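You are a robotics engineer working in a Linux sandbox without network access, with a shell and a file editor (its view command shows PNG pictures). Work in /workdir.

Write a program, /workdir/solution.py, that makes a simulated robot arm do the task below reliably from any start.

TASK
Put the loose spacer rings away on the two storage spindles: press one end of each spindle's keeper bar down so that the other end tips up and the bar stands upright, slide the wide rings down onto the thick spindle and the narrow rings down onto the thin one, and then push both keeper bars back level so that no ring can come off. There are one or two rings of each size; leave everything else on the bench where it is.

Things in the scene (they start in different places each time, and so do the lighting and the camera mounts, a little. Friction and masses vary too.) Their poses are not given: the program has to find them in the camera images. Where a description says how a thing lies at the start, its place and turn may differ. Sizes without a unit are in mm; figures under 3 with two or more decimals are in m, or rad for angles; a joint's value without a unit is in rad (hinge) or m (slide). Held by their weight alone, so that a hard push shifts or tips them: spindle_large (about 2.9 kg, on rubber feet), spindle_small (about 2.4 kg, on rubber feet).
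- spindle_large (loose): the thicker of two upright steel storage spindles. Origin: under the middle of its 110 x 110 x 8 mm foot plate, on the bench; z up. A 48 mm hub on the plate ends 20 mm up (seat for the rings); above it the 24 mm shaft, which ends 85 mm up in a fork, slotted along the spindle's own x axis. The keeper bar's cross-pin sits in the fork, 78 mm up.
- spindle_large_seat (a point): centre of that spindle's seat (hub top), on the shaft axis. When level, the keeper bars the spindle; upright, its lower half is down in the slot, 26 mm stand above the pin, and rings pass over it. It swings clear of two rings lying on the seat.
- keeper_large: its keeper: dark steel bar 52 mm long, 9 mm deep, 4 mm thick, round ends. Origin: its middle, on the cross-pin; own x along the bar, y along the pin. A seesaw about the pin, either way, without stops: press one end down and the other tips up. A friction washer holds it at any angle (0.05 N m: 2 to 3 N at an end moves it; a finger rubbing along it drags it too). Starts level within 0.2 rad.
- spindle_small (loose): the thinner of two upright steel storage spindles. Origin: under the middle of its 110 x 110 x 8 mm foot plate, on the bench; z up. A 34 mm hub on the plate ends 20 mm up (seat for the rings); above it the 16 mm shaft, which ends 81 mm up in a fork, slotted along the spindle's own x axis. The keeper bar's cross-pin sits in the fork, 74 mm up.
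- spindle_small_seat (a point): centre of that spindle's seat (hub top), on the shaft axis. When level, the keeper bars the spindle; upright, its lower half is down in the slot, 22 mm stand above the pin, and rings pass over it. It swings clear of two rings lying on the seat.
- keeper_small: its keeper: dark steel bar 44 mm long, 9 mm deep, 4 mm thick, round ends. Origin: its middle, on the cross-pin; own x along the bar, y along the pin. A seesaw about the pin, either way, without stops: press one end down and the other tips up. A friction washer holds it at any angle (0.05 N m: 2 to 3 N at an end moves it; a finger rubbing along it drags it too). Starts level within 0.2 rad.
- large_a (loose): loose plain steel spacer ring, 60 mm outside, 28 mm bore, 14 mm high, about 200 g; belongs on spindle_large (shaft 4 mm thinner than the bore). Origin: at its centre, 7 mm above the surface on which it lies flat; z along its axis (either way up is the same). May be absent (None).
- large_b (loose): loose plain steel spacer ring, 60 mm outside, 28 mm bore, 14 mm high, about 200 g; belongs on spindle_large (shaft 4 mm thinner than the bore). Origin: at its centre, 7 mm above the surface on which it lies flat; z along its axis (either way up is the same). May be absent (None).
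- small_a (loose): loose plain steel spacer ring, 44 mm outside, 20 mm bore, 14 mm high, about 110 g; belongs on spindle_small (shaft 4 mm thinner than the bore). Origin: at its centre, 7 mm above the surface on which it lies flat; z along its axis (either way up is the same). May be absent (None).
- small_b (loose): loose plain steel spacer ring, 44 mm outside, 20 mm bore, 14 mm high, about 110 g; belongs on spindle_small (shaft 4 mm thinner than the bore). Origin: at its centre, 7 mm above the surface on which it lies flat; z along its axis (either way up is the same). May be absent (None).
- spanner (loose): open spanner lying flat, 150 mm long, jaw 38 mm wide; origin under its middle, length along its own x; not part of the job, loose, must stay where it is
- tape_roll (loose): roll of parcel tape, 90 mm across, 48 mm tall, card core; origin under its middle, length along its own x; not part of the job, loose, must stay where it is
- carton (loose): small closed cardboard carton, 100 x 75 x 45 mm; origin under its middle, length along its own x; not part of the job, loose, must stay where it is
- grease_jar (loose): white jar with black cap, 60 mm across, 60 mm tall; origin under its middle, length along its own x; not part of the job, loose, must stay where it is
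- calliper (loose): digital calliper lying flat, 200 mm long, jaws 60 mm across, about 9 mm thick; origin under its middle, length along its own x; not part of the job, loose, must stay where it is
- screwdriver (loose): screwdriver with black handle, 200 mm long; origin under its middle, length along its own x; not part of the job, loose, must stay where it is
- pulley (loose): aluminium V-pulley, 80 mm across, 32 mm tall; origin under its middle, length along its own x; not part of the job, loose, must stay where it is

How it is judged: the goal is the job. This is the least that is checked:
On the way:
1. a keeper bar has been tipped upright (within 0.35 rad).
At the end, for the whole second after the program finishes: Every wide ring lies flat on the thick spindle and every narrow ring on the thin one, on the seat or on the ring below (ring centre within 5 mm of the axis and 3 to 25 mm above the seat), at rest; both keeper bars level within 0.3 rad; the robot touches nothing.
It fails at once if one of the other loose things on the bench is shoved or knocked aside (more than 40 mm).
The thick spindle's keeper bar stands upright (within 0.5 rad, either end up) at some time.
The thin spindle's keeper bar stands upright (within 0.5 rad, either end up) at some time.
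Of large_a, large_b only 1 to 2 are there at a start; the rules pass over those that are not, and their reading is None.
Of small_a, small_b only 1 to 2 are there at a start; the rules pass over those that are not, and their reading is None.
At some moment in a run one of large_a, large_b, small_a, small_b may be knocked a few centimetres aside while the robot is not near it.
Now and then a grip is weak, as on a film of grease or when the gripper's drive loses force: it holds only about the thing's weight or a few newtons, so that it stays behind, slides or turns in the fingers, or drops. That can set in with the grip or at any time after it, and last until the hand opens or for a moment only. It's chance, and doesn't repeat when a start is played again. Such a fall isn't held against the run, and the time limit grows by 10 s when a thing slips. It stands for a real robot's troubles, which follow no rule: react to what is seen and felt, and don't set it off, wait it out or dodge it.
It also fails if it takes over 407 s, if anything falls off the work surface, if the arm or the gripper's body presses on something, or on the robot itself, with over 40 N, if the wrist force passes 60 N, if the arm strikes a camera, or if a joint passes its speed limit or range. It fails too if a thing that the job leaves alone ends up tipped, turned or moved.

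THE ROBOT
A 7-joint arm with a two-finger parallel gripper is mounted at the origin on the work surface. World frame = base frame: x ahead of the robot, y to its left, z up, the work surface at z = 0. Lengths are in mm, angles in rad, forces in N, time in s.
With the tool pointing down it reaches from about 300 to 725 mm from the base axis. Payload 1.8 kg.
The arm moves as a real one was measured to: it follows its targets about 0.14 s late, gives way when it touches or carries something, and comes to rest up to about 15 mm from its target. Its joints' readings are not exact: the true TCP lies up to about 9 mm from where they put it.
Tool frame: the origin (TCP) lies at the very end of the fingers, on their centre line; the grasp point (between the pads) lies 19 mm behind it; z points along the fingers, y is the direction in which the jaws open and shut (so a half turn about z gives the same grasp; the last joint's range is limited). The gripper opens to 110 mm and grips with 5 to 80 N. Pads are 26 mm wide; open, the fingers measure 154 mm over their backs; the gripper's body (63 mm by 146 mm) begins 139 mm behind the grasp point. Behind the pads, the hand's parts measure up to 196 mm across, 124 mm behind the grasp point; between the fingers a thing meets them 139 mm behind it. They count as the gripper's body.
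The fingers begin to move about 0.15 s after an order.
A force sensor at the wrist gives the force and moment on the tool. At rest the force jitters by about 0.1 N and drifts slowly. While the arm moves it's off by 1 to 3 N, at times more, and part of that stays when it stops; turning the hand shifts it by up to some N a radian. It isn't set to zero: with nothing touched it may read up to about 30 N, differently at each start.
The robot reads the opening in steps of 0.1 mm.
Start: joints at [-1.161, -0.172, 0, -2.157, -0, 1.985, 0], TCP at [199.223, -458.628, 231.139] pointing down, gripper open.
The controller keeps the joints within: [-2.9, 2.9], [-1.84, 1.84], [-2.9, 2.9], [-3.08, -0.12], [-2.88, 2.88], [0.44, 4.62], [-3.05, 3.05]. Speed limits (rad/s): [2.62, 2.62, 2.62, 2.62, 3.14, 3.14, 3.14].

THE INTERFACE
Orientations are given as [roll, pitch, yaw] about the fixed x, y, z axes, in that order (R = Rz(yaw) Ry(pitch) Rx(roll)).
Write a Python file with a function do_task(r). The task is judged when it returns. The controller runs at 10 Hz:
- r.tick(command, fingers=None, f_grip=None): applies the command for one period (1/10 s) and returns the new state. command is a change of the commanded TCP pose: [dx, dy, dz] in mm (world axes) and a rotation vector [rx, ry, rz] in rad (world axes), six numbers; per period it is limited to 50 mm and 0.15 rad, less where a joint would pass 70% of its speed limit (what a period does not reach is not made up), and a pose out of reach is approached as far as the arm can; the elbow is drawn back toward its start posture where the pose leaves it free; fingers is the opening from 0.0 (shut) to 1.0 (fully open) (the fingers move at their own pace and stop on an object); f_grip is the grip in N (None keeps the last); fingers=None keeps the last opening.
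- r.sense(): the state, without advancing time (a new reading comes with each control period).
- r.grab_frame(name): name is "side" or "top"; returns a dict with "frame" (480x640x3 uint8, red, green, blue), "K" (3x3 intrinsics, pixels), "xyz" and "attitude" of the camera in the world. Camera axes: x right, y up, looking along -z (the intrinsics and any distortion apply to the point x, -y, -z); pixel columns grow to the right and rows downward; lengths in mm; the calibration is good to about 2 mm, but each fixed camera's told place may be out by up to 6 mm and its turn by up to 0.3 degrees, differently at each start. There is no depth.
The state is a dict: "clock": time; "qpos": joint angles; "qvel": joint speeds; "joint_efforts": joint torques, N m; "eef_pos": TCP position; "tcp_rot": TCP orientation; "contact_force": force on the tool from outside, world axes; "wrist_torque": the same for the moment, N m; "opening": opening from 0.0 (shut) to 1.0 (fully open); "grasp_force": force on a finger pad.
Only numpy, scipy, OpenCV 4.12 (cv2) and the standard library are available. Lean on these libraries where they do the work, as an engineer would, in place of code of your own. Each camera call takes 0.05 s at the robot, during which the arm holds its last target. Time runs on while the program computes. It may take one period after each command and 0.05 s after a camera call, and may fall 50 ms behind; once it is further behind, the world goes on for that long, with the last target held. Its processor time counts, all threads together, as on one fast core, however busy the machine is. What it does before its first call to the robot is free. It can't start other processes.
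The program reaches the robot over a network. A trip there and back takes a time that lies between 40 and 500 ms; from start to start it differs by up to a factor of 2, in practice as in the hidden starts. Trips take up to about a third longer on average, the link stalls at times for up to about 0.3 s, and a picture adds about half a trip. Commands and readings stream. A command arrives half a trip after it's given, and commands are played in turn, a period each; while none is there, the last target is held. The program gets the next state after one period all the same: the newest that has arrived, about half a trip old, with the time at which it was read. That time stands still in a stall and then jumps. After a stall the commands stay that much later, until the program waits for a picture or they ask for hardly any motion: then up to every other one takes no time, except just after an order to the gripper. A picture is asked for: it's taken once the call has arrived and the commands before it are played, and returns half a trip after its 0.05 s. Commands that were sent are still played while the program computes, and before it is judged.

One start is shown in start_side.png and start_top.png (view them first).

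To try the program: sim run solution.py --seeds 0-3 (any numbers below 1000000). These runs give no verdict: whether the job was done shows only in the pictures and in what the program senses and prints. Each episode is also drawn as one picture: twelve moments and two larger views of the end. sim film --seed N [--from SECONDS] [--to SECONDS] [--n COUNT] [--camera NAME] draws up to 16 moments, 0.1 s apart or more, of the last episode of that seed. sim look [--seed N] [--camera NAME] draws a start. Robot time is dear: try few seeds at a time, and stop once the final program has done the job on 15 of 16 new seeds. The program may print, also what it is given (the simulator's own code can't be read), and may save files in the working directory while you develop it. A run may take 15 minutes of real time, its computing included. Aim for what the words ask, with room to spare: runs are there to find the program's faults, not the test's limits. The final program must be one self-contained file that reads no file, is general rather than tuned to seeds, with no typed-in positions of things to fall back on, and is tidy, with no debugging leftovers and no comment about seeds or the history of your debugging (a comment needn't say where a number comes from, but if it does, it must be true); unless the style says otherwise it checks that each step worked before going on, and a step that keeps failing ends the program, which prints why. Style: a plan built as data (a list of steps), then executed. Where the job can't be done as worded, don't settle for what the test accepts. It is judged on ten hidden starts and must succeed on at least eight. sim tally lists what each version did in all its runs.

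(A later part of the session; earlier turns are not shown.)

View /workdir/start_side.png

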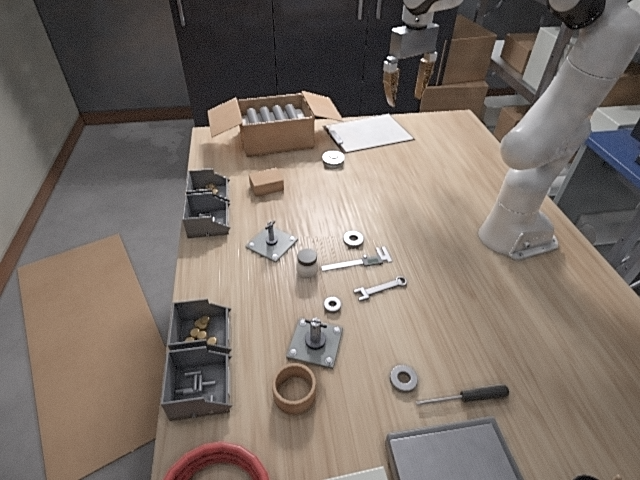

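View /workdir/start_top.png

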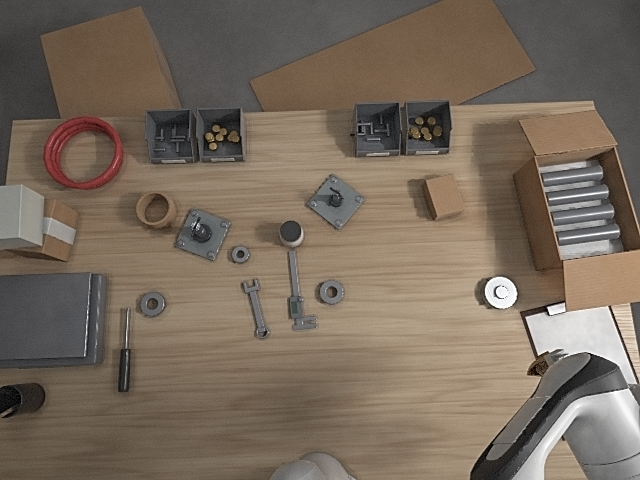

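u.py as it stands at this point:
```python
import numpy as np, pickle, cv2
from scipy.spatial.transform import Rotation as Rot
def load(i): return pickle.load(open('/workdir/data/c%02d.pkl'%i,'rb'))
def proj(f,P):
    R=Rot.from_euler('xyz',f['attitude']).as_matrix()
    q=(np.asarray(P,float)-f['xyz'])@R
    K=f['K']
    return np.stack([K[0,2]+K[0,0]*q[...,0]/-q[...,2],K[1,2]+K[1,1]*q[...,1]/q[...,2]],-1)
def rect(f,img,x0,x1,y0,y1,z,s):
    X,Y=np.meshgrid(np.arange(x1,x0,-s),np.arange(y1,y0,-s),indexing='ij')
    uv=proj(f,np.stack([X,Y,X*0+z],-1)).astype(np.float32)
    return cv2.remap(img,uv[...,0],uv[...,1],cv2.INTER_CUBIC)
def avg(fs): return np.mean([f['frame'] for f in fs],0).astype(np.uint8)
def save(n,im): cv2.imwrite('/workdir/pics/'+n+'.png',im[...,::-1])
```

```bash
cd /workdir; cat > exp1.py <<'E'
import numpy as np, pickle
from scipy.spatial.transform import Rotation as Rot
def do_task(r):
    L=[];F=[]
    s=r.sense(); c=s['eef_pos'].copy(); st={'yaw':s['tcp_rot'][2],'g':1.0}
    def tick(d=(0,0,0),dy=0,g=None,f=None):
        nonlocal c
        s=r.tick(list(d)+[0,0,dy],g,f); c=c+d; st['yaw']+=dy
        if g is not None: st['g']=g
        L.append(dict(s,c=c.copy(),cy=st['yaw'],g=st['g'])); return s
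    def mv(p,yaw=None,n=20,w=15):
        d=np.array(p)-c; dy=0 if yaw is None else yaw-st['yaw']
        u=np.diff(0.5-0.5*np.cos(np.linspace(0,np.pi,n+1)))
        for k in u: tick(d*k,dy*k)
        for i in range(w): tick()
    def pic(): F.append((len(L),r.grab_frame('top'),r.grab_frame('side')))
    mv([480,-200,200],0,25); mv([560,300,150],0,25); pic()
    mv([560,300,150],1.5,20,10); tick(g=0.,f=5); [tick() for i in range(20)]; pic()
    mv([400,-130,100],0,25)
    for ax in range(3):
        for sg in (1,-1):
            for i in range(20): tick(np.eye(3)[ax]*sg*0.7)
            for i in range(6): tick()
    mv([400,-130,25],0,10,10)
    f0=L[-1]['contact_force'][2]
    for i in range(60):
        s=tick((0,0,-1))
        if s['contact_force'][2]-f0>12: break
    for i in range(10): tick()
    pic()
    mv([400,-130,60],0,10,10)
    tick(g=1.0,f=20); [tick() for i in range(15)]
    pickle.dump((L,F),open('/workdir/e1.pkl','wb'))
E
sim run exp1.py --seeds 6-6
python3 -c "
from u import *
L,F=pickle.load(open('e1.pkl','rb'))
np.set_printoptions(precision=2,suppress=True,linewidth=200)
for i,s in enumerate(L):
  if i%2==0: print(i,'%.2f'%s['clock'],s['c'],s['eef_pos']-s['c'],np.array([(s['tcp_rot'][0]%6.2832-3.1416),s['tcp_rot'][1],s['tcp_rot'][2]-s['cy']])*100,s['contact_force'],s['wrist_torque'],'%.1f'%(s['opening']*110))
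ims=[]
for k,t,sd in F:
  p=L[k-1]['eef_pos']; row=[]
  for f in (t,sd):
    u,v=proj(f,p+[0,0,40]).astype(int); im=cv2.getRectSubPix(f['frame'],(130,130),(float(u),float(v))); im=cv2.resize(im,None,fx=5,fy=5,interpolation=cv2.INTER_CUBIC)
    q=(proj(f,p)-[u,v]+65)*5; cv2.circle(im,tuple(int(x) for x in q),3,(255,0,0),-1); row.append(im)
  ims.append(np.vstack(row))
save('z',np.hstack(ims))
"
```

View /workdir/pics/z.png

```text
seed 6: ran (48.31 s)
  peaks (forces smoothed over 0.04 s; joint_speed as a share of its limit): {'wrist_N': 17.3, 'joint_speed': 0.37}
seed 6 drawn, picture: /workdir/pics/film_13_6.png
1 run
0 0.00 [ 200.3  -457.53  231.15] [-1.11 -1.02  0.12] [-0.   -0.04 -0.46] [-2.37  6.11  0.68] [ 0.19  0.09 -0.19] 110.0
2 0.16 [ 209.05 -449.47  230.17] [-9.86 -9.08  1.1 ] [-0.   -0.04 -4.08] [-2.38  6.26  0.86] [ 0.18  0.09 -0.19] 110.0
4 0.36 [ 226.01 -433.86  228.28] [-26.25 -24.41   2.95] [ -0.02  -0.03 -10.96] [-2.49  6.    0.74] [ 0.16  0.13 -0.19] 110.0
6 0.57 [ 250.1  -411.68  225.6 ] [-44.04 -42.45   4.27] [ -0.18   0.26 -18.98] [-2.82  5.58  0.87] [ 0.13  0.17 -0.19] 110.0
8 0.76 [ 279.82 -384.32  222.29] [-58.84 -58.74   3.72] [ -0.43   1.09 -25.57] [-4.35  5.04  3.15] [ 0.11  0.14 -0.19] 110.0
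10 0.95 [ 313.29 -353.5   218.56] [-70.34 -70.98   3.43] [ -0.81   1.92 -30.61] [-3.12  7.71 -0.56] [ 0.11  0.11 -0.2 ] 110.0
12 0.95 [ 348.41 -321.16  214.65] [-105.47 -103.32    7.34] [ -0.81   1.92 -45.13] [-3.12  7.71 -0.56] [ 0.11  0.11 -0.2 ] 110.0
14 1.36 [ 382.98 -289.33  210.8 ] [-85.   -83.58   6.28] [ -1.25   2.03 -38.26] [-0.85  7.07  0.67] [ 0.33 -0.08 -0.24] 110.0
16 1.55 [ 414.83 -260.01  207.26] [-103.2   -99.87    8.26] [ -0.98   1.91 -43.36] [-2.23  3.96  3.21] [ 0.04  0.24 -0.23] 110.0
18 1.75 [ 441.95 -235.04  204.24] [-96.59 -93.53   8.43] [ -0.84   1.62 -41.03] [-3.33  5.59 -0.62] [ 0.14  0.09 -0.24] 110.0
20 1.95 [ 462.63 -215.99  201.93] [-82.4  -75.51   9.78] [ -1.31   1.11 -35.2 ] [-3.1   6.36 -1.03] [ 0.23  0.06 -0.24] 110.0
22 2.16 [ 475.59 -204.06  200.49] [-66.94 -54.85   7.89] [ -1.79   0.62 -26.93] [-2.61  6.95  1.18] [ 0.24  0.11 -0.23] 110.0
24 2.37 [ 480. -200.  200.] [-46.7  -32.03   3.06] [ -1.54   0.57 -17.32] [-4.32  7.4  -0.19] [ 0.25  0.12 -0.23] 110.0
26 2.54 [ 480. -200.  200.] [-28.   -14.72   0.66] [-0.97  0.45 -9.89] [-1.89  5.15  1.85] [ 0.24  0.1  -0.23] 110.0
28 2.75 [ 480. -200.  200.] [-12.6   -1.04  -1.27] [-0.27  0.35 -4.13] [-3.05  5.73  0.19] [ 0.22  0.11 -0.23] 110.0
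30 2.95 [ 480. -200.  200.] [-5.99  4.69 -2.3 ] [ 0.1  0.3 -1.9] [-3.37  6.24  0.28] [ 0.21  0.12 -0.21] 110.0
32 3.14 [ 480. -200.  200.] [-5.34  4.5  -2.25] [ 0.27  0.21 -1.61] [-2.79  6.37  0.82] [ 0.17  0.16 -0.23] 110.0
34 3.34 [ 480. -200.  200.] [-5.48  3.96 -2.03] [ 0.41  0.1  -1.64] [-3.11  6.42  0.73] [ 0.16  0.16 -0.22] 110.0
36 3.56 [ 480. -200.  200.] [-5.21  4.48 -1.86] [ 0.54  0.01 -1.57] [-3.1   5.73  0.32] [ 0.17  0.16 -0.21] 110.0
38 3.73 [ 480. -200.  200.] [-5.04  4.82 -1.74] [ 0.64 -0.05 -1.53] [-3.13  5.67  0.79] [ 0.16  0.15 -0.22] 110.0
40 3.94 [ 480.32 -198.03  199.8 ] [-5.23  3.12 -1.48] [ 0.77 -0.11 -1.51] [-3.15  5.99  0.4 ] [ 0.17  0.16 -0.23] 110.0
42 4.14 [ 482.81 -182.44  198.24] [ -7.62 -12.2    0.03] [ 0.89 -0.15 -1.48] [-3.11  6.04  0.54] [ 0.16  0.16 -0.22] 110.0
44 4.35 [ 487.64 -152.25  195.23] [-12.35 -42.12   3.02] [ 1.   -0.19 -1.46] [-3.26  6.19  0.67] [ 0.16  0.16 -0.22] 110.0
46 4.57 [ 494.5  -109.36  190.94] [-18.29 -82.73   7.3 ] [ 1.08 -0.22 -1.  ] [-3.33  5.25  0.99] [ 0.07  0.19 -0.23] 110.0
48 4.73 [502.97 -56.44 185.64] [ -23.14 -126.42   12.59] [ 1.08 -0.21  0.42] [-3.77  5.59  1.2 ] [ 0.07  0.2  -0.22] 110.0
50 4.95 [512.5    3.15 179.68] [ -24.68 -157.72   16.6 ] [1.1  0.25 0.96] [-3.51  5.54  0.97] [ 0.06  0.17 -0.22] 110.0
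52 5.16 [522.51  65.7  173.43] [ -25.67 -175.65   16.92] [0.79 0.83 1.25] [-2.24  5.59  0.43] [ 0.09  0.13 -0.22] 110.0
54 5.37 [532.36 127.25 167.27] [ -27.37 -181.68   17.85] [0.18 0.87 1.43] [-1.34  5.   -1.04] [ 0.13  0.12 -0.22] 110.0
56 5.56 [541.43 183.96 161.6 ] [ -30.35 -181.09   19.88] [-0.24  0.34  1.42] [-2.3   4.62  3.21] [ 0.16  0.11 -0.22] 110.0
58 5.77 [549.16 232.24 156.78] [ -34.27 -163.28   16.51] [0.25 0.03 1.13] [-5.53  6.02  2.69] [ 0.21  0.19 -0.23] 110.0
60 5.92 [555.05 269.08 153.09] [ -35.44 -154.15   15.71] [0.52 0.01 1.04] [-3.38  6.32  0.84] [ 0.2   0.18 -0.22] 110.0
62 6.15 [558.74 292.15 150.79] [ -28.3  -112.12   11.92] [ 0.58 -0.24  1.05] [-3.76  6.28  0.45] [ 0.21  0.17 -0.22] 110.0
64 6.33 [560. 300. 150.] [-20.23 -74.73   7.27] [ 1.03 -0.69  1.1 ] [-3.6   6.92  0.57] [ 0.22  0.15 -0.22] 110.0
66 6.56 [560. 300. 150.] [-13.11 -30.48   1.45] [ 1.58 -0.39  1.24] [-3.84  5.75  0.63] [ 0.24  0.16 -0.21] 110.0
68 6.72 [560. 300. 150.] [-9.19 -9.59 -1.3 ] [ 1.82 -0.05  1.25] [-2.7   7.61  0.68] [ 0.26  0.15 -0.22] 110.0
70 6.96 [560. 300. 150.] [-4.88  1.22 -3.4 ] [1.77 0.13 1.29] [-3.1   6.49  1.33] [ 0.22  0.15 -0.22] 110.0
72 7.12 [560. 300. 150.] [-2.6  -0.46 -3.52] [ 1.26 -0.08  1.03] [-3.21  6.01  1.23] [ 0.17  0.16 -0.22] 110.0
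74 7.31 [560. 300. 150.] [-0.99 -2.31 -3.66] [ 0.72 -0.37  0.83] [-3.13  6.18  1.1 ] [ 0.19  0.17 -0.22] 110.0
76 7.56 [560. 300. 150.] [ 0.03 -3.49 -4.2 ] [ 0.03 -0.68  0.81] [-3.39  5.56  0.43] [ 0.2   0.17 -0.21] 110.0
78 7.76 [560. 300. 150.] [ 0.88 -4.47 -4.5 ] [-0.48 -0.92  0.78] [-2.85  5.8   0.7 ] [ 0.21  0.18 -0.22] 110.0
80 9.14 [560. 300. 150.] [ 1.75 -4.73 -5.18] [-0.89 -1.05 -1.08] [-3.33  6.    1.09] [ 0.23  0.19 -0.23] 110.0
82 9.34 [560. 300. 150.] [ 1.75 -4.73 -5.17] [-0.89 -1.05 -8.33] [-3.24  5.99  0.62] [ 0.22  0.19 -0.23] 110.0
84 9.54 [560. 300. 150.] [ 1.76 -4.72 -5.23] [ -0.97  -1.07 -21.42] [-3.4   6.08  0.86] [ 0.21  0.19 -0.22] 110.0
86 9.74 [560. 300. 150.] [ 1.62 -4.42 -5.32] [ -1.05  -1.   -34.21] [-3.55  5.58  1.25] [ 0.22  0.19 -0.21] 110.0
88 9.92 [560. 300. 150.] [ 1.66 -4.44 -5.31] [ -1.15  -0.88 -45.89] [-3.86  6.68  1.4 ] [ 0.22  0.2  -0.21] 110.0
90 10.12 [560. 300. 150.] [ 1.7  -4.43 -5.27] [ -1.29  -0.67 -51.18] [-2.82  5.97  1.46] [ 0.2   0.21 -0.18] 110.0
92 10.32 [560. 300. 150.] [ 1.72 -4.42 -5.25] [ -1.4   -0.39 -52.2 ] [-3.91  5.67  0.3 ] [ 0.18  0.21 -0.15] 110.0
94 10.48 [560. 300. 150.] [ 1.65 -4.27 -5.24] [ -1.44  -0.13 -53.03] [-3.47  6.92  0.51] [ 0.16  0.19 -0.09] 110.0
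96 10.69 [560. 300. 150.] [ 0.97 -2.95 -5.17] [ -1.38   0.17 -43.16] [-3.38  4.    0.23] [ 0.15  0.2  -0.05] 110.0
98 10.93 [560. 300. 150.] [ 0.31 -1.66 -5.09] [ -1.25   0.41 -27.48] [-4.36  5.11  1.23] [ 0.14  0.2  -0.01] 110.0
100 11.13 [560. 300. 150.] [ 0.32 -1.67 -5.07] [ -1.17   0.56 -14.57] [-3.16  4.76  1.38] [0.12 0.18 0.03] 110.0
102 11.31 [560. 300. 150.] [ 0.33 -1.67 -5.06] [-1.12  0.65 -6.06] [-2.81  4.87  0.57] [0.12 0.19 0.04] 110.0
104 11.54 [560. 300. 150.] [ 0.34 -1.7  -5.07] [-1.09  0.7  -1.68] [-3.18  5.28  1.13] [0.13 0.18 0.05] 110.0
106 11.73 [560. 300. 150.] [ 0.98 -2.94 -5.13] [-1.11  0.77 -1.14] [-3.08  5.45  0.67] [0.12 0.18 0.06] 110.0
108 11.93 [560. 300. 150.] [ 1.89 -4.78 -5.31] [-1.13  0.87 -1.1 ] [-2.99  4.73  0.96] [0.11 0.17 0.05] 110.0
110 12.13 [560. 300. 150.] [ 1.9  -4.74 -5.49] [-1.1   0.89 -1.07] [-3.13  5.06  0.88] [0.12 0.19 0.06] 110.0
112 12.22 [560. 300. 150.] [ 1.81 -4.52 -5.54] [-1.09  0.89 -1.06] [-3.32  5.2   0.84] [0.13 0.19 0.05] 110.0
114 12.54 [560. 300. 150.] [ 1.87 -4.36 -5.66] [-1.08  0.92 -1.05] [-3.36  4.73  1.  ] [0.12 0.18 0.04] 108.4
116 12.72 [560. 300. 150.] [ 1.94 -4.4  -5.71] [-1.07  0.92 -1.05] [-3.41  5.04  0.81] [0.11 0.18 0.04] 44.3
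118 12.93 [560. 300. 150.] [ 1.99 -4.4  -5.78] [-1.06  0.93 -1.05] [-3.32  5.03  0.81] [0.12 0.18 0.05] 0.8
120 13.14 [560. 300. 150.] [ 2.02 -4.36 -5.83] [-1.06  0.94 -1.05] [-3.2   5.14  0.74] [0.13 0.17 0.05] 0.5
122 13.33 [560. 300. 150.] [ 2.05 -4.36 -5.88] [-1.05  0.95 -1.05] [-3.2   4.9   0.76] [0.12 0.17 0.05] 0.5
124 13.53 [560. 300. 150.] [ 2.09 -4.35 -5.9 ] [-1.05  0.95 -1.05] [-3.22  4.89  0.63] [0.13 0.18 0.05] 0.5
126 13.70 [560. 300. 150.] [ 2.11 -4.35 -5.94] [-1.04  0.96 -1.05] [-3.29  4.97  0.61] [0.13 0.17 0.05] 0.5
128 13.93 [560. 300. 150.] [ 2.14 -4.35 -5.97] [-1.04  0.96 -1.05] [-3.41  4.74  0.7 ] [0.13 0.17 0.04] 0.5
130 14.12 [560. 300. 150.] [ 2.16 -4.34 -6.  ] [-1.04  0.97 -1.05] [-3.28  4.84  0.94] [0.12 0.18 0.05] 0.5
132 15.38 [557.49 293.25 149.21] [ 4.75  2.38 -5.24] [-1.05  1.    1.3 ] [-3.3   4.99  0.93] [0.13 0.18 0.05] 0.5
134 15.57 [550.1  273.41 146.91] [12.17 22.14 -2.93] [-1.03  0.98  8.17] [-3.4   5.26  0.77] [0.13 0.18 0.06] 0.5
136 15.76 [538.32 241.73 143.22] [24.96 51.81  0.67] [-0.93  0.84 18.57] [-3.45  5.39  0.48] [0.19 0.21 0.05] 0.5
138 15.94 [522.87 200.2  138.4 ] [40.61 82.48  3.04] [-0.24  1.08 29.84] [-4.2   5.28  1.16] [0.22 0.12 0.05] 0.5
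140 16.18 [504.72 151.44 132.73] [ 50.76 103.31   4.09] [ 0.18  1.92 37.6 ] [-3.44  5.01  1.16] [0.22 0.11 0.02] 0.5
142 16.32 [485.02  98.5  126.57] [ 62.31 133.05   7.89] [ 0.02  2.19 47.64] [-2.77  4.1  -0.9 ] [0.26 0.12 0.01] 0.5
144 16.57 [465.01  44.71 120.32] [ 62.68 128.04   8.49] [-0.13  2.53 47.07] [-0.15  4.85  0.26] [ 0.21  0.12 -0.05] 0.5
146 16.77 [445.94  -6.54 114.36] [ 60.51 123.69   8.5 ] [ 0.22  2.38 46.09] [-2.71  4.94 -0.06] [ 0.18  0.12 -0.08] 0.5
148 16.97 [429.01 -52.05 109.06] [ 55.89 118.63   7.89] [ 1.    1.98 43.72] [-3.56  3.6   2.22] [ 0.15  0.12 -0.12] 0.5
150 17.05 [415.28 -88.94 104.77] [ 60.3  133.98   9.63] [ 1.36  1.82 48.72] [-4.79  3.26  0.41] [ 0.16  0.12 -0.13] 0.5
152 17.34 [ 405.62 -114.9   101.76] [39.78 86.83  4.42] [ 1.46  1.84 32.33] [-5.55  6.58 -0.64] [ 0.11  0.13 -0.18] 0.5
154 17.56 [ 400.63 -128.3   100.2 ] [28.   61.42  1.66] [ 1.49  1.74 23.09] [-1.32  5.66 -0.16] [ 0.15  0.14 -0.21] 0.5
156 17.77 [ 400. -130.  100.] [15.62 30.54 -2.1 ] [ 1.42  1.73 11.83] [-2.26  5.33  1.15] [ 0.1   0.14 -0.22] 0.5
158 17.98 [ 400. -130.  100.] [ 7.41  9.78 -4.61] [1.47 1.72 4.62] [-3.77  4.93  1.18] [ 0.08  0.14 -0.23] 0.5
160 18.18 [ 400. -130.  100.] [ 4.09  1.39 -5.65] [1.45 1.71 1.72] [-2.82  5.38  0.87] [ 0.09  0.14 -0.22] 0.5
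162 18.38 [ 400. -130.  100.] [ 4.02  1.14 -5.56] [1.2  1.75 1.48] [-3.32  6.11  0.82] [ 0.15  0.12 -0.23] 0.5
164 18.58 [ 400. -130.  100.] [ 4.11  1.29 -5.34] [0.85 1.81 1.61] [-3.17  6.27  1.16] [ 0.17  0.12 -0.23] 0.5
166 18.76 [ 400. -130.  100.] [ 3.84  0.54 -5.24] [0.6  1.86 1.56] [-2.9   6.2   0.73] [ 0.17  0.12 -0.22] 0.5
168 18.93 [ 400. -130.  100.] [ 3.6  -0.14 -5.16] [0.37 1.91 1.52] [-3.31  5.84  0.62] [ 0.17  0.12 -0.23] 0.5
170 19.18 [ 400. -130.  100.] [ 3.34 -0.84 -5.06] [0.06 1.98 1.51] [-3.3   6.34  0.92] [ 0.18  0.11 -0.22] 0.5
172 19.38 [ 401.4 -130.   100. ] [ 1.74 -1.39 -4.98] [-0.18  2.03  1.51] [-2.97  6.13  0.81] [ 0.18  0.11 -0.22] 0.5
174 19.57 [ 402.8 -130.   100. ] [ 0.15 -1.92 -4.91] [-0.39  2.08  1.49] [-3.02  6.16  1.16] [ 0.19  0.1  -0.22] 0.5
176 19.75 [ 404.2 -130.   100. ] [-1.14 -2.17 -4.77] [-0.54  2.06  1.47] [-3.02  6.2   0.93] [ 0.19  0.11 -0.22] 0.5
178 19.97 [ 405.6 -130.   100. ] [-1.91 -1.71 -4.53] [-0.57  1.92  1.36] [-3.01  6.13  1.01] [ 0.19  0.11 -0.23] 0.5
180 20.15 [ 407. -130.  100.] [-2.76 -1.26 -4.35] [-0.58  1.8   1.26] [-3.07  6.49  1.16] [ 0.2   0.12 -0.23] 0.5
182 20.38 [ 408.4 -130.   100. ] [-3.53 -0.8  -4.14] [-0.59  1.66  1.14] [-3.35  6.28  0.76] [ 0.19  0.12 -0.22] 0.5
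184 20.57 [ 409.8 -130.   100. ] [-4.42 -0.42 -3.98] [-0.61  1.55  1.07] [-3.04  5.83  1.24] [ 0.18  0.13 -0.23] 0.5
186 20.78 [ 411.2 -130.   100. ] [-5.28 -0.05 -3.82] [-0.62  1.42  0.99] [-3.38  5.97  1.16] [ 0.19  0.13 -0.23] 0.5
188 20.97 [ 412.6 -130.   100. ] [-6.18  0.29 -3.67] [-0.63  1.31  0.93] [-3.57  6.34  0.97] [ 0.19  0.13 -0.22] 0.5
190 21.18 [ 414. -130.  100.] [-7.    0.68 -3.51] [-0.65  1.18  0.87] [-3.46  5.85  0.62] [ 0.19  0.12 -0.23] 0.5
192 21.38 [ 414. -130.  100.] [-6.51  1.   -3.38] [-0.67  1.07  0.83] [-2.89  6.    0.83] [ 0.19  0.14 -0.22] 0.5
194 21.55 [ 414. -130.  100.] [-6.01  1.27 -3.16] [-0.69  0.98  0.8 ] [-3.08  5.84  0.86] [ 0.2   0.15 -0.23] 0.5
196 21.72 [ 414. -130.  100.] [-5.3   1.39 -2.66] [-0.72  0.86  0.77] [-3.13  6.06  0.96] [ 0.19  0.13 -0.23] 0.5
198 21.98 [ 412.6 -130.   100. ] [-3.66  1.35 -2.46] [-0.76  0.82  0.68] [-3.    5.81  0.75] [ 0.19  0.14 -0.22] 0.5
200 22.18 [ 411.2 -130.   100. ] [-2.26  1.32 -2.43] [-0.78  0.82  0.61] [-3.07  6.04  0.77] [ 0.2   0.14 -0.23] 0.5
202 22.37 [ 409.8 -130.   100. ] [-0.88  1.21 -2.4 ] [-0.8   0.83  0.54] [-3.22  5.94  0.75] [ 0.2   0.14 -0.23] 0.5
204 22.58 [ 408.4 -130.   100. ] [ 0.38  0.75 -2.38] [-0.84  0.83  0.42] [-3.36  6.02  0.62] [ 0.21  0.14 -0.23] 0.5
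206 22.77 [ 407. -130.  100.] [ 1.65  0.34 -2.37] [-0.87  0.84  0.31] [-3.31  5.98  0.57] [ 0.21  0.14 -0.23] 0.5
208 22.98 [ 405.6 -130.   100. ] [ 2.93 -0.09 -2.35] [-0.9   0.85  0.2 ] [-3.38  6.28  0.83] [ 0.21  0.14 -0.23] 0.5
210 23.15 [ 404.2 -130.   100. ] [ 4.23 -0.43 -2.33] [-0.93  0.85  0.11] [-3.55  6.03  0.54] [ 0.2   0.14 -0.23] 0.5
212 23.38 [ 402.8 -130.   100. ] [ 5.48 -0.9  -2.32] [-0.96  0.86 -0.01] [-3.42  5.95  0.76] [ 0.2   0.15 -0.23] 0.5
214 23.58 [ 401.4 -130.   100. ] [ 6.75 -1.3  -2.32] [-0.99  0.87 -0.11] [-3.27  5.98  1.1 ] [ 0.2   0.14 -0.22] 0.5
216 23.72 [ 400. -130.  100.] [ 7.78 -1.48 -2.53] [-0.99  0.92 -0.18] [-3.58  5.96  1.  ] [ 0.19  0.14 -0.23] 0.5
218 23.98 [ 400. -130.  100.] [ 6.34 -1.6  -3.51] [-0.95  1.16 -0.3 ] [-2.85  6.07  0.53] [ 0.2   0.12 -0.22] 0.5
220 24.18 [ 400. -130.  100.] [ 5.21 -1.69 -4.27] [-0.92  1.34 -0.4 ] [-3.07  5.94  1.05] [ 0.19  0.13 -0.23] 0.5
222 24.37 [ 400. -130.  100.] [ 4.45 -1.75 -4.79] [-0.9   1.46 -0.48] [-2.88  6.07  0.79] [ 0.19  0.12 -0.22] 0.5
224 24.57 [ 400.  -128.6  100. ] [ 4.39 -3.09 -4.83] [-0.89  1.47 -0.49] [-2.83  5.87  0.78] [ 0.21  0.12 -0.21] 0.5
226 24.76 [ 400.  -127.2  100. ] [ 4.41 -4.45 -4.82] [-0.89  1.47 -0.49] [-2.9  6.   0.8] [ 0.2   0.12 -0.21] 0.5
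228 24.98 [ 400.  -125.8  100. ] [ 4.5  -5.41 -4.85] [-0.86  1.47 -0.46] [-2.93  5.56  0.82] [ 0.19  0.12 -0.22] 0.5
230 25.17 [ 400.  -124.4  100. ] [ 4.64 -5.52 -5.03] [-0.81  1.5  -0.3 ] [-2.74  6.48  0.79] [ 0.19  0.12 -0.23] 0.5
232 25.38 [ 400. -123.  100.] [ 4.75 -5.4  -5.28] [-0.75  1.55 -0.09] [-3.16  6.01  1.07] [ 0.19  0.12 -0.23] 0.5
234 25.57 [ 400.  -121.6  100. ] [ 4.81 -5.48 -5.52] [-0.7   1.6   0.09] [-3.02  5.73  0.56] [ 0.2   0.12 -0.22] 0.5
236 25.76 [ 400.  -120.2  100. ] [ 4.89 -5.7  -5.72] [-0.66  1.63  0.25] [-3.07  5.98  0.81] [ 0.19  0.12 -0.22] 0.5
238 25.98 [ 400.  -118.8  100. ] [ 4.94 -5.67 -5.89] [-0.6   1.66  0.44] [-3.23  5.85  0.85] [ 0.19  0.12 -0.23] 0.5
240 26.18 [ 400.  -117.4  100. ] [ 4.92 -5.87 -5.89] [-0.57  1.66  0.6 ] [-3.11  5.73  0.45] [ 0.19  0.12 -0.22] 0.5
242 26.35 [ 400. -116.  100.] [ 4.87 -6.2  -5.85] [-0.55  1.64  0.75] [-3.17  5.8   0.34] [ 0.19  0.12 -0.22] 0.5
244 26.57 [ 400. -116.  100.] [ 4.78 -4.86 -5.84] [-0.52  1.63  0.93] [-2.94  5.9   0.76] [ 0.18  0.12 -0.22] 0.5
246 26.77 [ 400. -116.  100.] [ 4.72 -3.74 -5.83] [-0.49  1.63  1.09] [-3.01  6.2   1.  ] [ 0.18  0.12 -0.22] 0.5
248 26.98 [ 400. -116.  100.] [ 4.62 -2.93 -5.81] [-0.49  1.62  1.21] [-3.11  6.04  0.98] [ 0.19  0.12 -0.23] 0.5
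250 27.18 [ 400.  -117.4  100. ] [ 4.57 -1.5  -5.78] [-0.49  1.62  1.22] [-3.12  6.05  0.88] [ 0.18  0.12 -0.22] 0.5
252 27.38 [ 400.  -118.8  100. ] [ 4.58 -0.1  -5.78] [-0.49  1.62  1.22] [-3.2   5.84  0.69] [ 0.19  0.12 -0.22] 0.5
254 27.58 [ 400.  -120.2  100. ] [ 4.58  1.3  -5.78] [-0.49  1.62  1.22] [-3.01  5.86  0.9 ] [ 0.19  0.13 -0.22] 0.5
256 27.75 [ 400.  -121.6  100. ] [ 4.53  2.54 -5.78] [-0.49  1.62  1.18] [-3.39  5.85  0.86] [ 0.19  0.12 -0.23] 0.5
258 27.98 [ 400. -123.  100.] [ 4.24  2.97 -5.78] [-0.49  1.62  0.94] [-3.38  5.43  1.18] [ 0.19  0.13 -0.22] 0.5
260 28.16 [ 400.  -124.4  100. ] [ 3.98  3.5  -5.78] [-0.49  1.62  0.72] [-3.23  5.93  1.01] [ 0.19  0.13 -0.22] 0.5
262 28.37 [ 400.  -125.8  100. ] [ 3.7   3.97 -5.78] [-0.49  1.62  0.49] [-2.61  6.33  1.  ] [ 0.19  0.12 -0.23] 0.5
264 28.57 [ 400.  -127.2  100. ] [ 3.4   4.39 -5.78] [-0.49  1.62  0.25] [-3.11  6.11  0.7 ] [ 0.19  0.12 -0.22] 0.5
266 28.77 [ 400.  -128.6  100. ] [ 3.1   4.82 -5.78] [-0.49  1.62  0.01] [-3.07  6.06  0.31] [ 0.2   0.11 -0.22] 0.5
268 28.94 [ 400. -130.  100.] [ 2.86  5.4  -5.78] [-0.49  1.62 -0.19] [-3.43  6.38  0.43] [ 0.19  0.12 -0.23] 0.5
270 29.18 [ 400. -130.  100.] [ 2.48  4.19 -5.78] [-0.48  1.61 -0.47] [-2.93  5.96  0.52] [ 0.19  0.12 -0.23] 0.5
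272 29.38 [ 400. -130.  100.] [ 2.1   3.01 -5.79] [-0.45  1.61 -0.54] [-3.29  6.23  0.57] [ 0.18  0.12 -0.23] 0.5
274 29.57 [ 400. -130.  100.] [ 1.9   2.36 -5.79] [-0.44  1.61 -0.57] [-3.17  6.1   0.87] [ 0.19  0.12 -0.24] 0.5
276 29.77 [ 400.  -130.   101.4] [ 1.89  2.33 -7.18] [-0.45  1.61 -0.56] [-3.29  6.25  0.7 ] [ 0.18  0.11 -0.23] 0.5
278 29.97 [ 400.  -130.   102.8] [ 1.88  2.3  -8.58] [-0.44  1.61 -0.56] [-3.08  6.49  0.78] [ 0.2   0.12 -0.23] 0.5
280 30.17 [ 400.  -130.   104.2] [ 1.85  2.2  -9.99] [-0.44  1.61 -0.57] [-3.21  6.21  0.49] [ 0.19  0.11 -0.23] 0.5
282 30.37 [ 400.  -130.   105.6] [  1.93   2.06 -11.17] [-0.46  1.56 -0.57] [-3.13  5.93  0.76] [ 0.19  0.12 -0.22] 0.5
284 30.58 [ 400. -130.  107.] [  2.52   1.77 -11.43] [-0.53  1.3  -0.58] [-3.51  6.05  1.08] [ 0.2   0.13 -0.23] 0.5
286 30.77 [ 400.  -130.   108.4] [  3.16   1.49 -11.58] [-0.61  1.02 -0.58] [-3.28  5.96  0.61] [ 0.2   0.13 -0.23] 0.5
288 30.98 [ 400.  -130.   109.8] [  3.79   1.21 -11.75] [-0.7   0.74 -0.59] [-3.05  6.12  0.6 ] [ 0.2   0.14 -0.23] 0.5
290 31.18 [ 400.  -130.   111.2] [  3.81   1.12 -12.06] [-0.72  0.63 -0.59] [-3.4   5.82  0.85] [ 0.2   0.15 -0.23] 0.5
292 31.38 [ 400.  -130.   112.6] [  3.48   1.16 -12.32] [-0.73  0.62 -0.6 ] [-3.46  6.24  1.01] [ 0.2   0.15 -0.24] 0.5
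294 31.57 [ 400. -130.  114.] [  3.13   1.2  -12.47] [-0.73  0.59 -0.6 ] [-3.41  5.76  0.36] [ 0.2   0.14 -0.23] 0.5
296 31.73 [ 400. -130.  114.] [  2.88   1.23 -11.56] [-0.74  0.58 -0.6 ] [-3.43  6.1   0.59] [ 0.21  0.14 -0.23] 0.5
298 31.98 [ 400. -130.  114.] [  2.49   1.28 -10.02] [-0.74  0.56 -0.6 ] [-3.47  6.08  0.56] [ 0.2   0.15 -0.23] 0.5
300 32.14 [ 400. -130.  114.] [ 2.51  1.23 -9.29] [-0.75  0.51 -0.61] [-3.27  6.18  0.74] [ 0.2   0.15 -0.23] 0.5
302 32.33 [ 400.  -130.   112.6] [ 2.48  1.19 -7.8 ] [-0.76  0.51 -0.61] [-3.16  5.99  0.68] [ 0.2   0.15 -0.24] 0.5
304 32.58 [ 400.  -130.   111.2] [ 2.46  1.14 -6.4 ] [-0.76  0.51 -0.61] [-3.21  6.07  0.58] [ 0.2   0.15 -0.24] 0.5
306 32.75 [ 400.  -130.   109.8] [ 2.45  1.1  -5.  ] [-0.76  0.51 -0.61] [-3.2   6.13  0.89] [ 0.2   0.15 -0.24] 0.5
308 32.98 [ 400.  -130.   108.4] [ 2.44  1.07 -3.6 ] [-0.76  0.51 -0.6 ] [-3.26  6.05  0.99] [ 0.2   0.15 -0.22] 0.5
310 33.18 [ 400. -130.  107.] [ 2.43  1.05 -2.2 ] [-0.76  0.51 -0.6 ] [-3.13  6.23  0.6 ] [ 0.2   0.13 -0.23] 0.5
312 33.33 [ 400.  -130.   105.6] [ 2.43  1.03 -0.8 ] [-0.75  0.51 -0.6 ] [-3.36  6.02  0.64] [ 0.21  0.15 -0.23] 0.5
314 33.53 [ 400.  -130.   104.2] [2.42 1.01 0.6 ] [-0.76  0.51 -0.59] [-3.26  6.18  0.59] [ 0.2   0.14 -0.24] 0.5
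316 33.76 [ 400.  -130.   102.8] [2.42 0.99 2.  ] [-0.76  0.51 -0.59] [-3.26  5.86  0.58] [ 0.2   0.15 -0.23] 0.5
318 33.94 [ 400.  -130.   101.4] [2.37 0.98 3.37] [-0.75  0.51 -0.59] [-3.07  6.16  1.  ] [ 0.2   0.14 -0.23] 0.5
320 34.16 [ 400. -130.  100.] [1.64 1.2  4.19] [-0.71  0.65 -0.59] [-3.03  5.97  0.81] [ 0.2   0.14 -0.23] 0.5
322 34.37 [ 400. -130.  100.] [0.55 1.53 3.33] [-0.65  0.84 -0.58] [-2.78  5.99  0.7 ] [ 0.2   0.13 -0.23] 0.5
324 34.56 [ 400. -130.  100.] [-0.06  1.72  2.59] [-0.63  0.9  -0.58] [-2.77  6.37  0.75] [ 0.2   0.14 -0.23] 0.5
326 34.77 [ 400. -130.  100.] [-0.35  1.8   2.08] [-0.63  0.89 -0.58] [-3.02  5.97  0.7 ] [ 0.19  0.14 -0.23] 0.5
328 34.96 [ 400.   -130.     92.84] [-0.34  1.77  9.23] [-0.64  0.88 -0.58] [-3.02  6.36  0.57] [ 0.2   0.13 -0.22] 0.5
330 35.17 [ 400.   -130.     74.09] [-0.33  1.75 27.97] [-0.64  0.88 -0.58] [-2.96  6.21  0.88] [ 0.2   0.14 -0.23] 0.5
332 35.35 [ 400.   -130.     50.91] [ 0.05  1.64 49.77] [-0.71  0.61 -0.58] [-2.88  5.94  1.24] [ 0.21  0.14 -0.23] 0.5
334 35.58 [ 400.   -130.     32.16] [ 0.55  1.65 54.58] [-0.86  0.04 -0.53] [-2.21  5.78  0.3 ] [ 0.19  0.15 -0.22] 0.5
336 35.77 [ 400. -130.   25.] [ 0.18  1.9  40.96] [-0.85  0.02 -0.49] [-2.79  6.09  0.08] [ 0.2   0.17 -0.23] 0.5
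338 35.95 [ 400. -130.   25.] [-0.38  2.12 19.42] [-0.75  0.34 -0.45] [-3.19  5.53 -0.24] [ 0.2   0.16 -0.23] 0.5
340 36.14 [ 400. -130.   25.] [-0.71  2.18  4.06] [-0.61  0.83 -0.44] [-3.48  6.44  0.56] [ 0.2   0.14 -0.23] 0.5
342 36.36 [ 400. -130.   25.] [-1.07  2.24 -0.35] [-0.54  1.08 -0.44] [-3.02  6.16  0.88] [ 0.18  0.12 -0.22] 0.5
344 36.40 [ 400. -130.   25.] [-0.96  2.21 -0.32] [-0.55  1.05 -0.44] [-3.11  5.94  0.45] [ 0.19  0.14 -0.23] 0.5
346 36.77 [ 400. -130.   25.] [-0.83  2.17 -0.29] [-0.56  1.01 -0.44] [-3.05  5.95  0.78] [ 0.19  0.13 -0.22] 0.5
348 36.98 [ 400. -130.   23.] [-0.82  2.17  1.72] [-0.56  1.01 -0.44] [-3.31  6.01  0.82] [ 0.19  0.13 -0.22] 0.5
350 37.17 [ 400. -130.   21.] [-0.83  2.16  3.71] [-0.56  1.01 -0.44] [-3.2   5.99  0.85] [ 0.19  0.14 -0.23] 0.5
352 37.32 [ 400. -130.   19.] [-0.67  2.11  5.76] [-0.58  0.96 -0.44] [-3.17  5.76  0.78] [ 0.19  0.14 -0.22] 0.5
354 37.58 [ 400. -130.   17.] [0.06 1.89 7.79] [-0.64  0.76 -0.44] [-3.08  6.12  0.66] [ 0.19  0.15 -0.23] 0.5
356 37.77 [ 400. -130.   15.] [0.43 1.77 8.45] [-0.65  0.7  -0.44] [-3.12  6.04  0.57] [ 0.2   0.15 -0.22] 0.5
358 37.96 [ 400. -130.   13.] [0.53 1.73 8.39] [-0.65  0.73 -0.44] [-3.24  6.43  1.16] [ 0.19  0.15 -0.23] 0.5
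360 38.17 [ 400. -130.   11.] [0.6  1.7  8.03] [-0.64  0.76 -0.43] [-3.56  6.07  0.94] [ 0.19  0.13 -0.22] 0.5
362 38.37 [ 400. -130.    9.] [0.65 1.69 8.12] [-0.64  0.76 -0.43] [-3.5   5.74  0.98] [ 0.19  0.14 -0.23] 0.5
364 38.58 [ 400. -130.    7.] [0.68 1.68 7.99] [-0.64  0.76 -0.43] [-3.2   6.04  0.61] [ 0.19  0.15 -0.24] 0.5
366 38.77 [ 400. -130.    5.] [0.71 1.67 8.08] [-0.64  0.75 -0.42] [-2.89  5.88  0.97] [ 0.19  0.14 -0.23] 0.5
368 38.98 [ 400. -130.    3.] [0.74 1.67 8.08] [-0.64  0.75 -0.42] [-3.2   6.08  0.65] [ 0.19  0.15 -0.23] 0.5
370 39.13 [ 400. -130.    1.] [0.75 1.67 8.49] [-0.64  0.76 -0.42] [-3.39  6.42  0.88] [ 0.2   0.15 -0.24] 0.5
372 39.35 [ 400. -130.   -1.] [0.8  1.65 8.33] [-0.64  0.76 -0.41] [-2.93  5.97  0.84] [ 0.19  0.14 -0.23] 0.5
374 39.57 [ 400. -130.   -3.] [0.83 1.64 8.16] [-0.64  0.76 -0.41] [-3.04  6.07  0.8 ] [ 0.19  0.15 -0.23] 0.5
376 39.77 [ 400. -130.   -5.] [0.93 1.61 8.32] [-0.64  0.74 -0.41] [-4.18  6.3   3.91] [ 0.28  0.45 -0.22] 0.5
378 39.98 [ 400. -130.   -7.] [ 0.95  1.6  10.3 ] [-0.64  0.73 -0.41] [-4.34  6.23  4.6 ] [ 0.32  0.56 -0.23] 0.5
380 40.18 [ 400. -130.   -9.] [ 0.97  1.6  12.19] [-0.66  0.68 -0.41] [-4.87  6.57  6.33] [ 0.36  0.74 -0.23] 0.5
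382 40.37 [ 400. -130.  -11.] [ 1.    1.59 14.08] [-0.68  0.62 -0.41] [-5.49  6.76  7.52] [ 0.41  0.92 -0.23] 0.5
384 40.58 [ 400. -130.  -13.] [ 1.01  1.59 15.97] [-0.69  0.56 -0.41] [-5.87  6.77  9.88] [ 0.48  1.12 -0.24] 0.5
386 40.75 [ 400. -130.  -15.] [ 1.03  1.58 17.88] [-0.71  0.51 -0.41] [-6.61  7.21 11.  ] [ 0.53  1.31 -0.24] 0.5
388 40.98 [ 400. -130.  -17.] [ 1.06  1.57 19.76] [-0.73  0.44 -0.41] [-6.94  7.19 13.18] [ 0.6   1.55 -0.24] 0.5
390 41.16 [ 400. -130.  -17.] [ 1.08  1.56 19.67] [-0.74  0.4  -0.41] [-7.61  7.12 14.91] [ 0.66  1.74 -0.25] 0.5
392 41.37 [ 400. -130.  -17.] [ 1.11  1.56 19.58] [-0.75  0.34 -0.41] [-8.27  7.66 16.78] [ 0.72  1.97 -0.24] 0.5
394 41.57 [ 400. -130.  -17.] [ 1.1   1.56 19.56] [-0.76  0.33 -0.41] [-8.42  7.94 17.32] [ 0.73  2.01 -0.24] 0.5
396 41.78 [ 400. -130.  -17.] [ 1.11  1.56 19.56] [-0.76  0.33 -0.41] [-8.34  7.74 17.14] [ 0.74  2.01 -0.24] 0.5
398 41.98 [ 400. -130.  -17.] [ 1.1   1.56 19.56] [-0.76  0.33 -0.41] [-8.25  7.82 17.22] [ 0.74  2.   -0.23] 0.5
400 43.28 [ 400.   -130.     -9.65] [ 1.1   1.55 12.21] [-0.76  0.33 -0.41] [-8.27  7.76 17.14] [ 0.74  2.   -0.25] 0.5
402 43.48 [ 400.  -130.     9.6] [ 1.1   1.55 -7.04] [-0.76  0.33 -0.41] [-8.31  7.71 17.31] [ 0.73  2.   -0.23] 0.5
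404 43.59 [ 400.  -130.    33.4] [  1.11   1.55 -30.83] [-0.76  0.33 -0.41] [-8.29  7.8  17.13] [ 0.73  2.   -0.25] 0.5
406 43.88 [ 400.   -130.     52.65] [  0.97   1.58 -49.08] [-0.75  0.35 -0.42] [-3.83  6.41  1.52] [ 0.26  0.33 -0.23] 0.5
408 44.08 [ 400. -130.   60.] [  0.38   1.72 -54.2 ] [-0.64  0.76 -0.43] [-2.61  6.07 -0.04] [ 0.21  0.15 -0.22] 0.5
410 44.25 [ 400. -130.   60.] [  1.08   1.33 -40.28] [-0.5   1.29 -0.47] [-2.68  6.77 -0.2 ] [ 0.2   0.12 -0.22] 0.5
412 44.46 [ 400. -130.   60.] [  3.35   0.52 -16.45] [-0.68  0.7  -0.53] [-3.75  6.91  1.74] [ 0.2   0.12 -0.22] 0.5
414 44.68 [ 400. -130.   60.] [ 3.63  0.43 -5.28] [-0.85  0.09 -0.55] [-3.09  5.86  0.73] [ 0.19  0.16 -0.23] 0.5
416 44.88 [ 400. -130.   60.] [ 3.36  0.51 -5.19] [-0.83  0.16 -0.55] [-3.05  6.13  0.5 ] [ 0.2   0.16 -0.22] 0.5
418 45.06 [ 400. -130.   60.] [ 3.33  0.52 -5.19] [-0.83  0.17 -0.55] [-3.11  6.    0.71] [ 0.2   0.16 -0.23] 0.5
420 45.27 [ 400. -130.   60.] [ 3.32  0.52 -5.19] [-0.83  0.17 -0.55] [-3.    5.79  0.47] [ 0.2   0.15 -0.22] 0.5
422 45.48 [ 400. -130.   60.] [ 3.33  0.52 -5.19] [-0.83  0.17 -0.55] [-3.05  6.14  0.74] [ 0.21  0.15 -0.22] 0.5
424 45.67 [ 400. -130.   60.] [ 3.32  0.52 -5.2 ] [-0.83  0.17 -0.55] [-3.14  6.03  0.7 ] [ 0.2   0.15 -0.22] 32.6
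426 45.88 [ 400. -130.   60.] [ 3.32  0.52 -5.2 ] [-0.83  0.17 -0.55] [-3.    5.99  0.69] [ 0.2   0.15 -0.22] 104.3
428 46.08 [ 400. -130.   60.] [ 3.32  0.52 -5.2 ] [-0.83  0.17 -0.55] [-3.2   6.08  0.61] [ 0.2   0.15 -0.22] 109.9
430 46.27 [ 400. -130.   60.] [ 3.32  0.52 -5.2 ] [-0.83  0.17 -0.55] [-3.08  6.01  0.61] [ 0.21  0.15 -0.22] 110.0
432 46.48 [ 400. -130.   60.] [ 3.32  0.52 -5.19] [-0.83  0.17 -0.55] [-3.06  5.96  0.74] [ 0.2   0.15 -0.22] 110.0
434 46.67 [ 400. -130.   60.] [ 3.32  0.52 -5.19] [-0.83  0.17 -0.55] [-2.89  6.    0.77] [ 0.2   0.15 -0.22] 110.0
```

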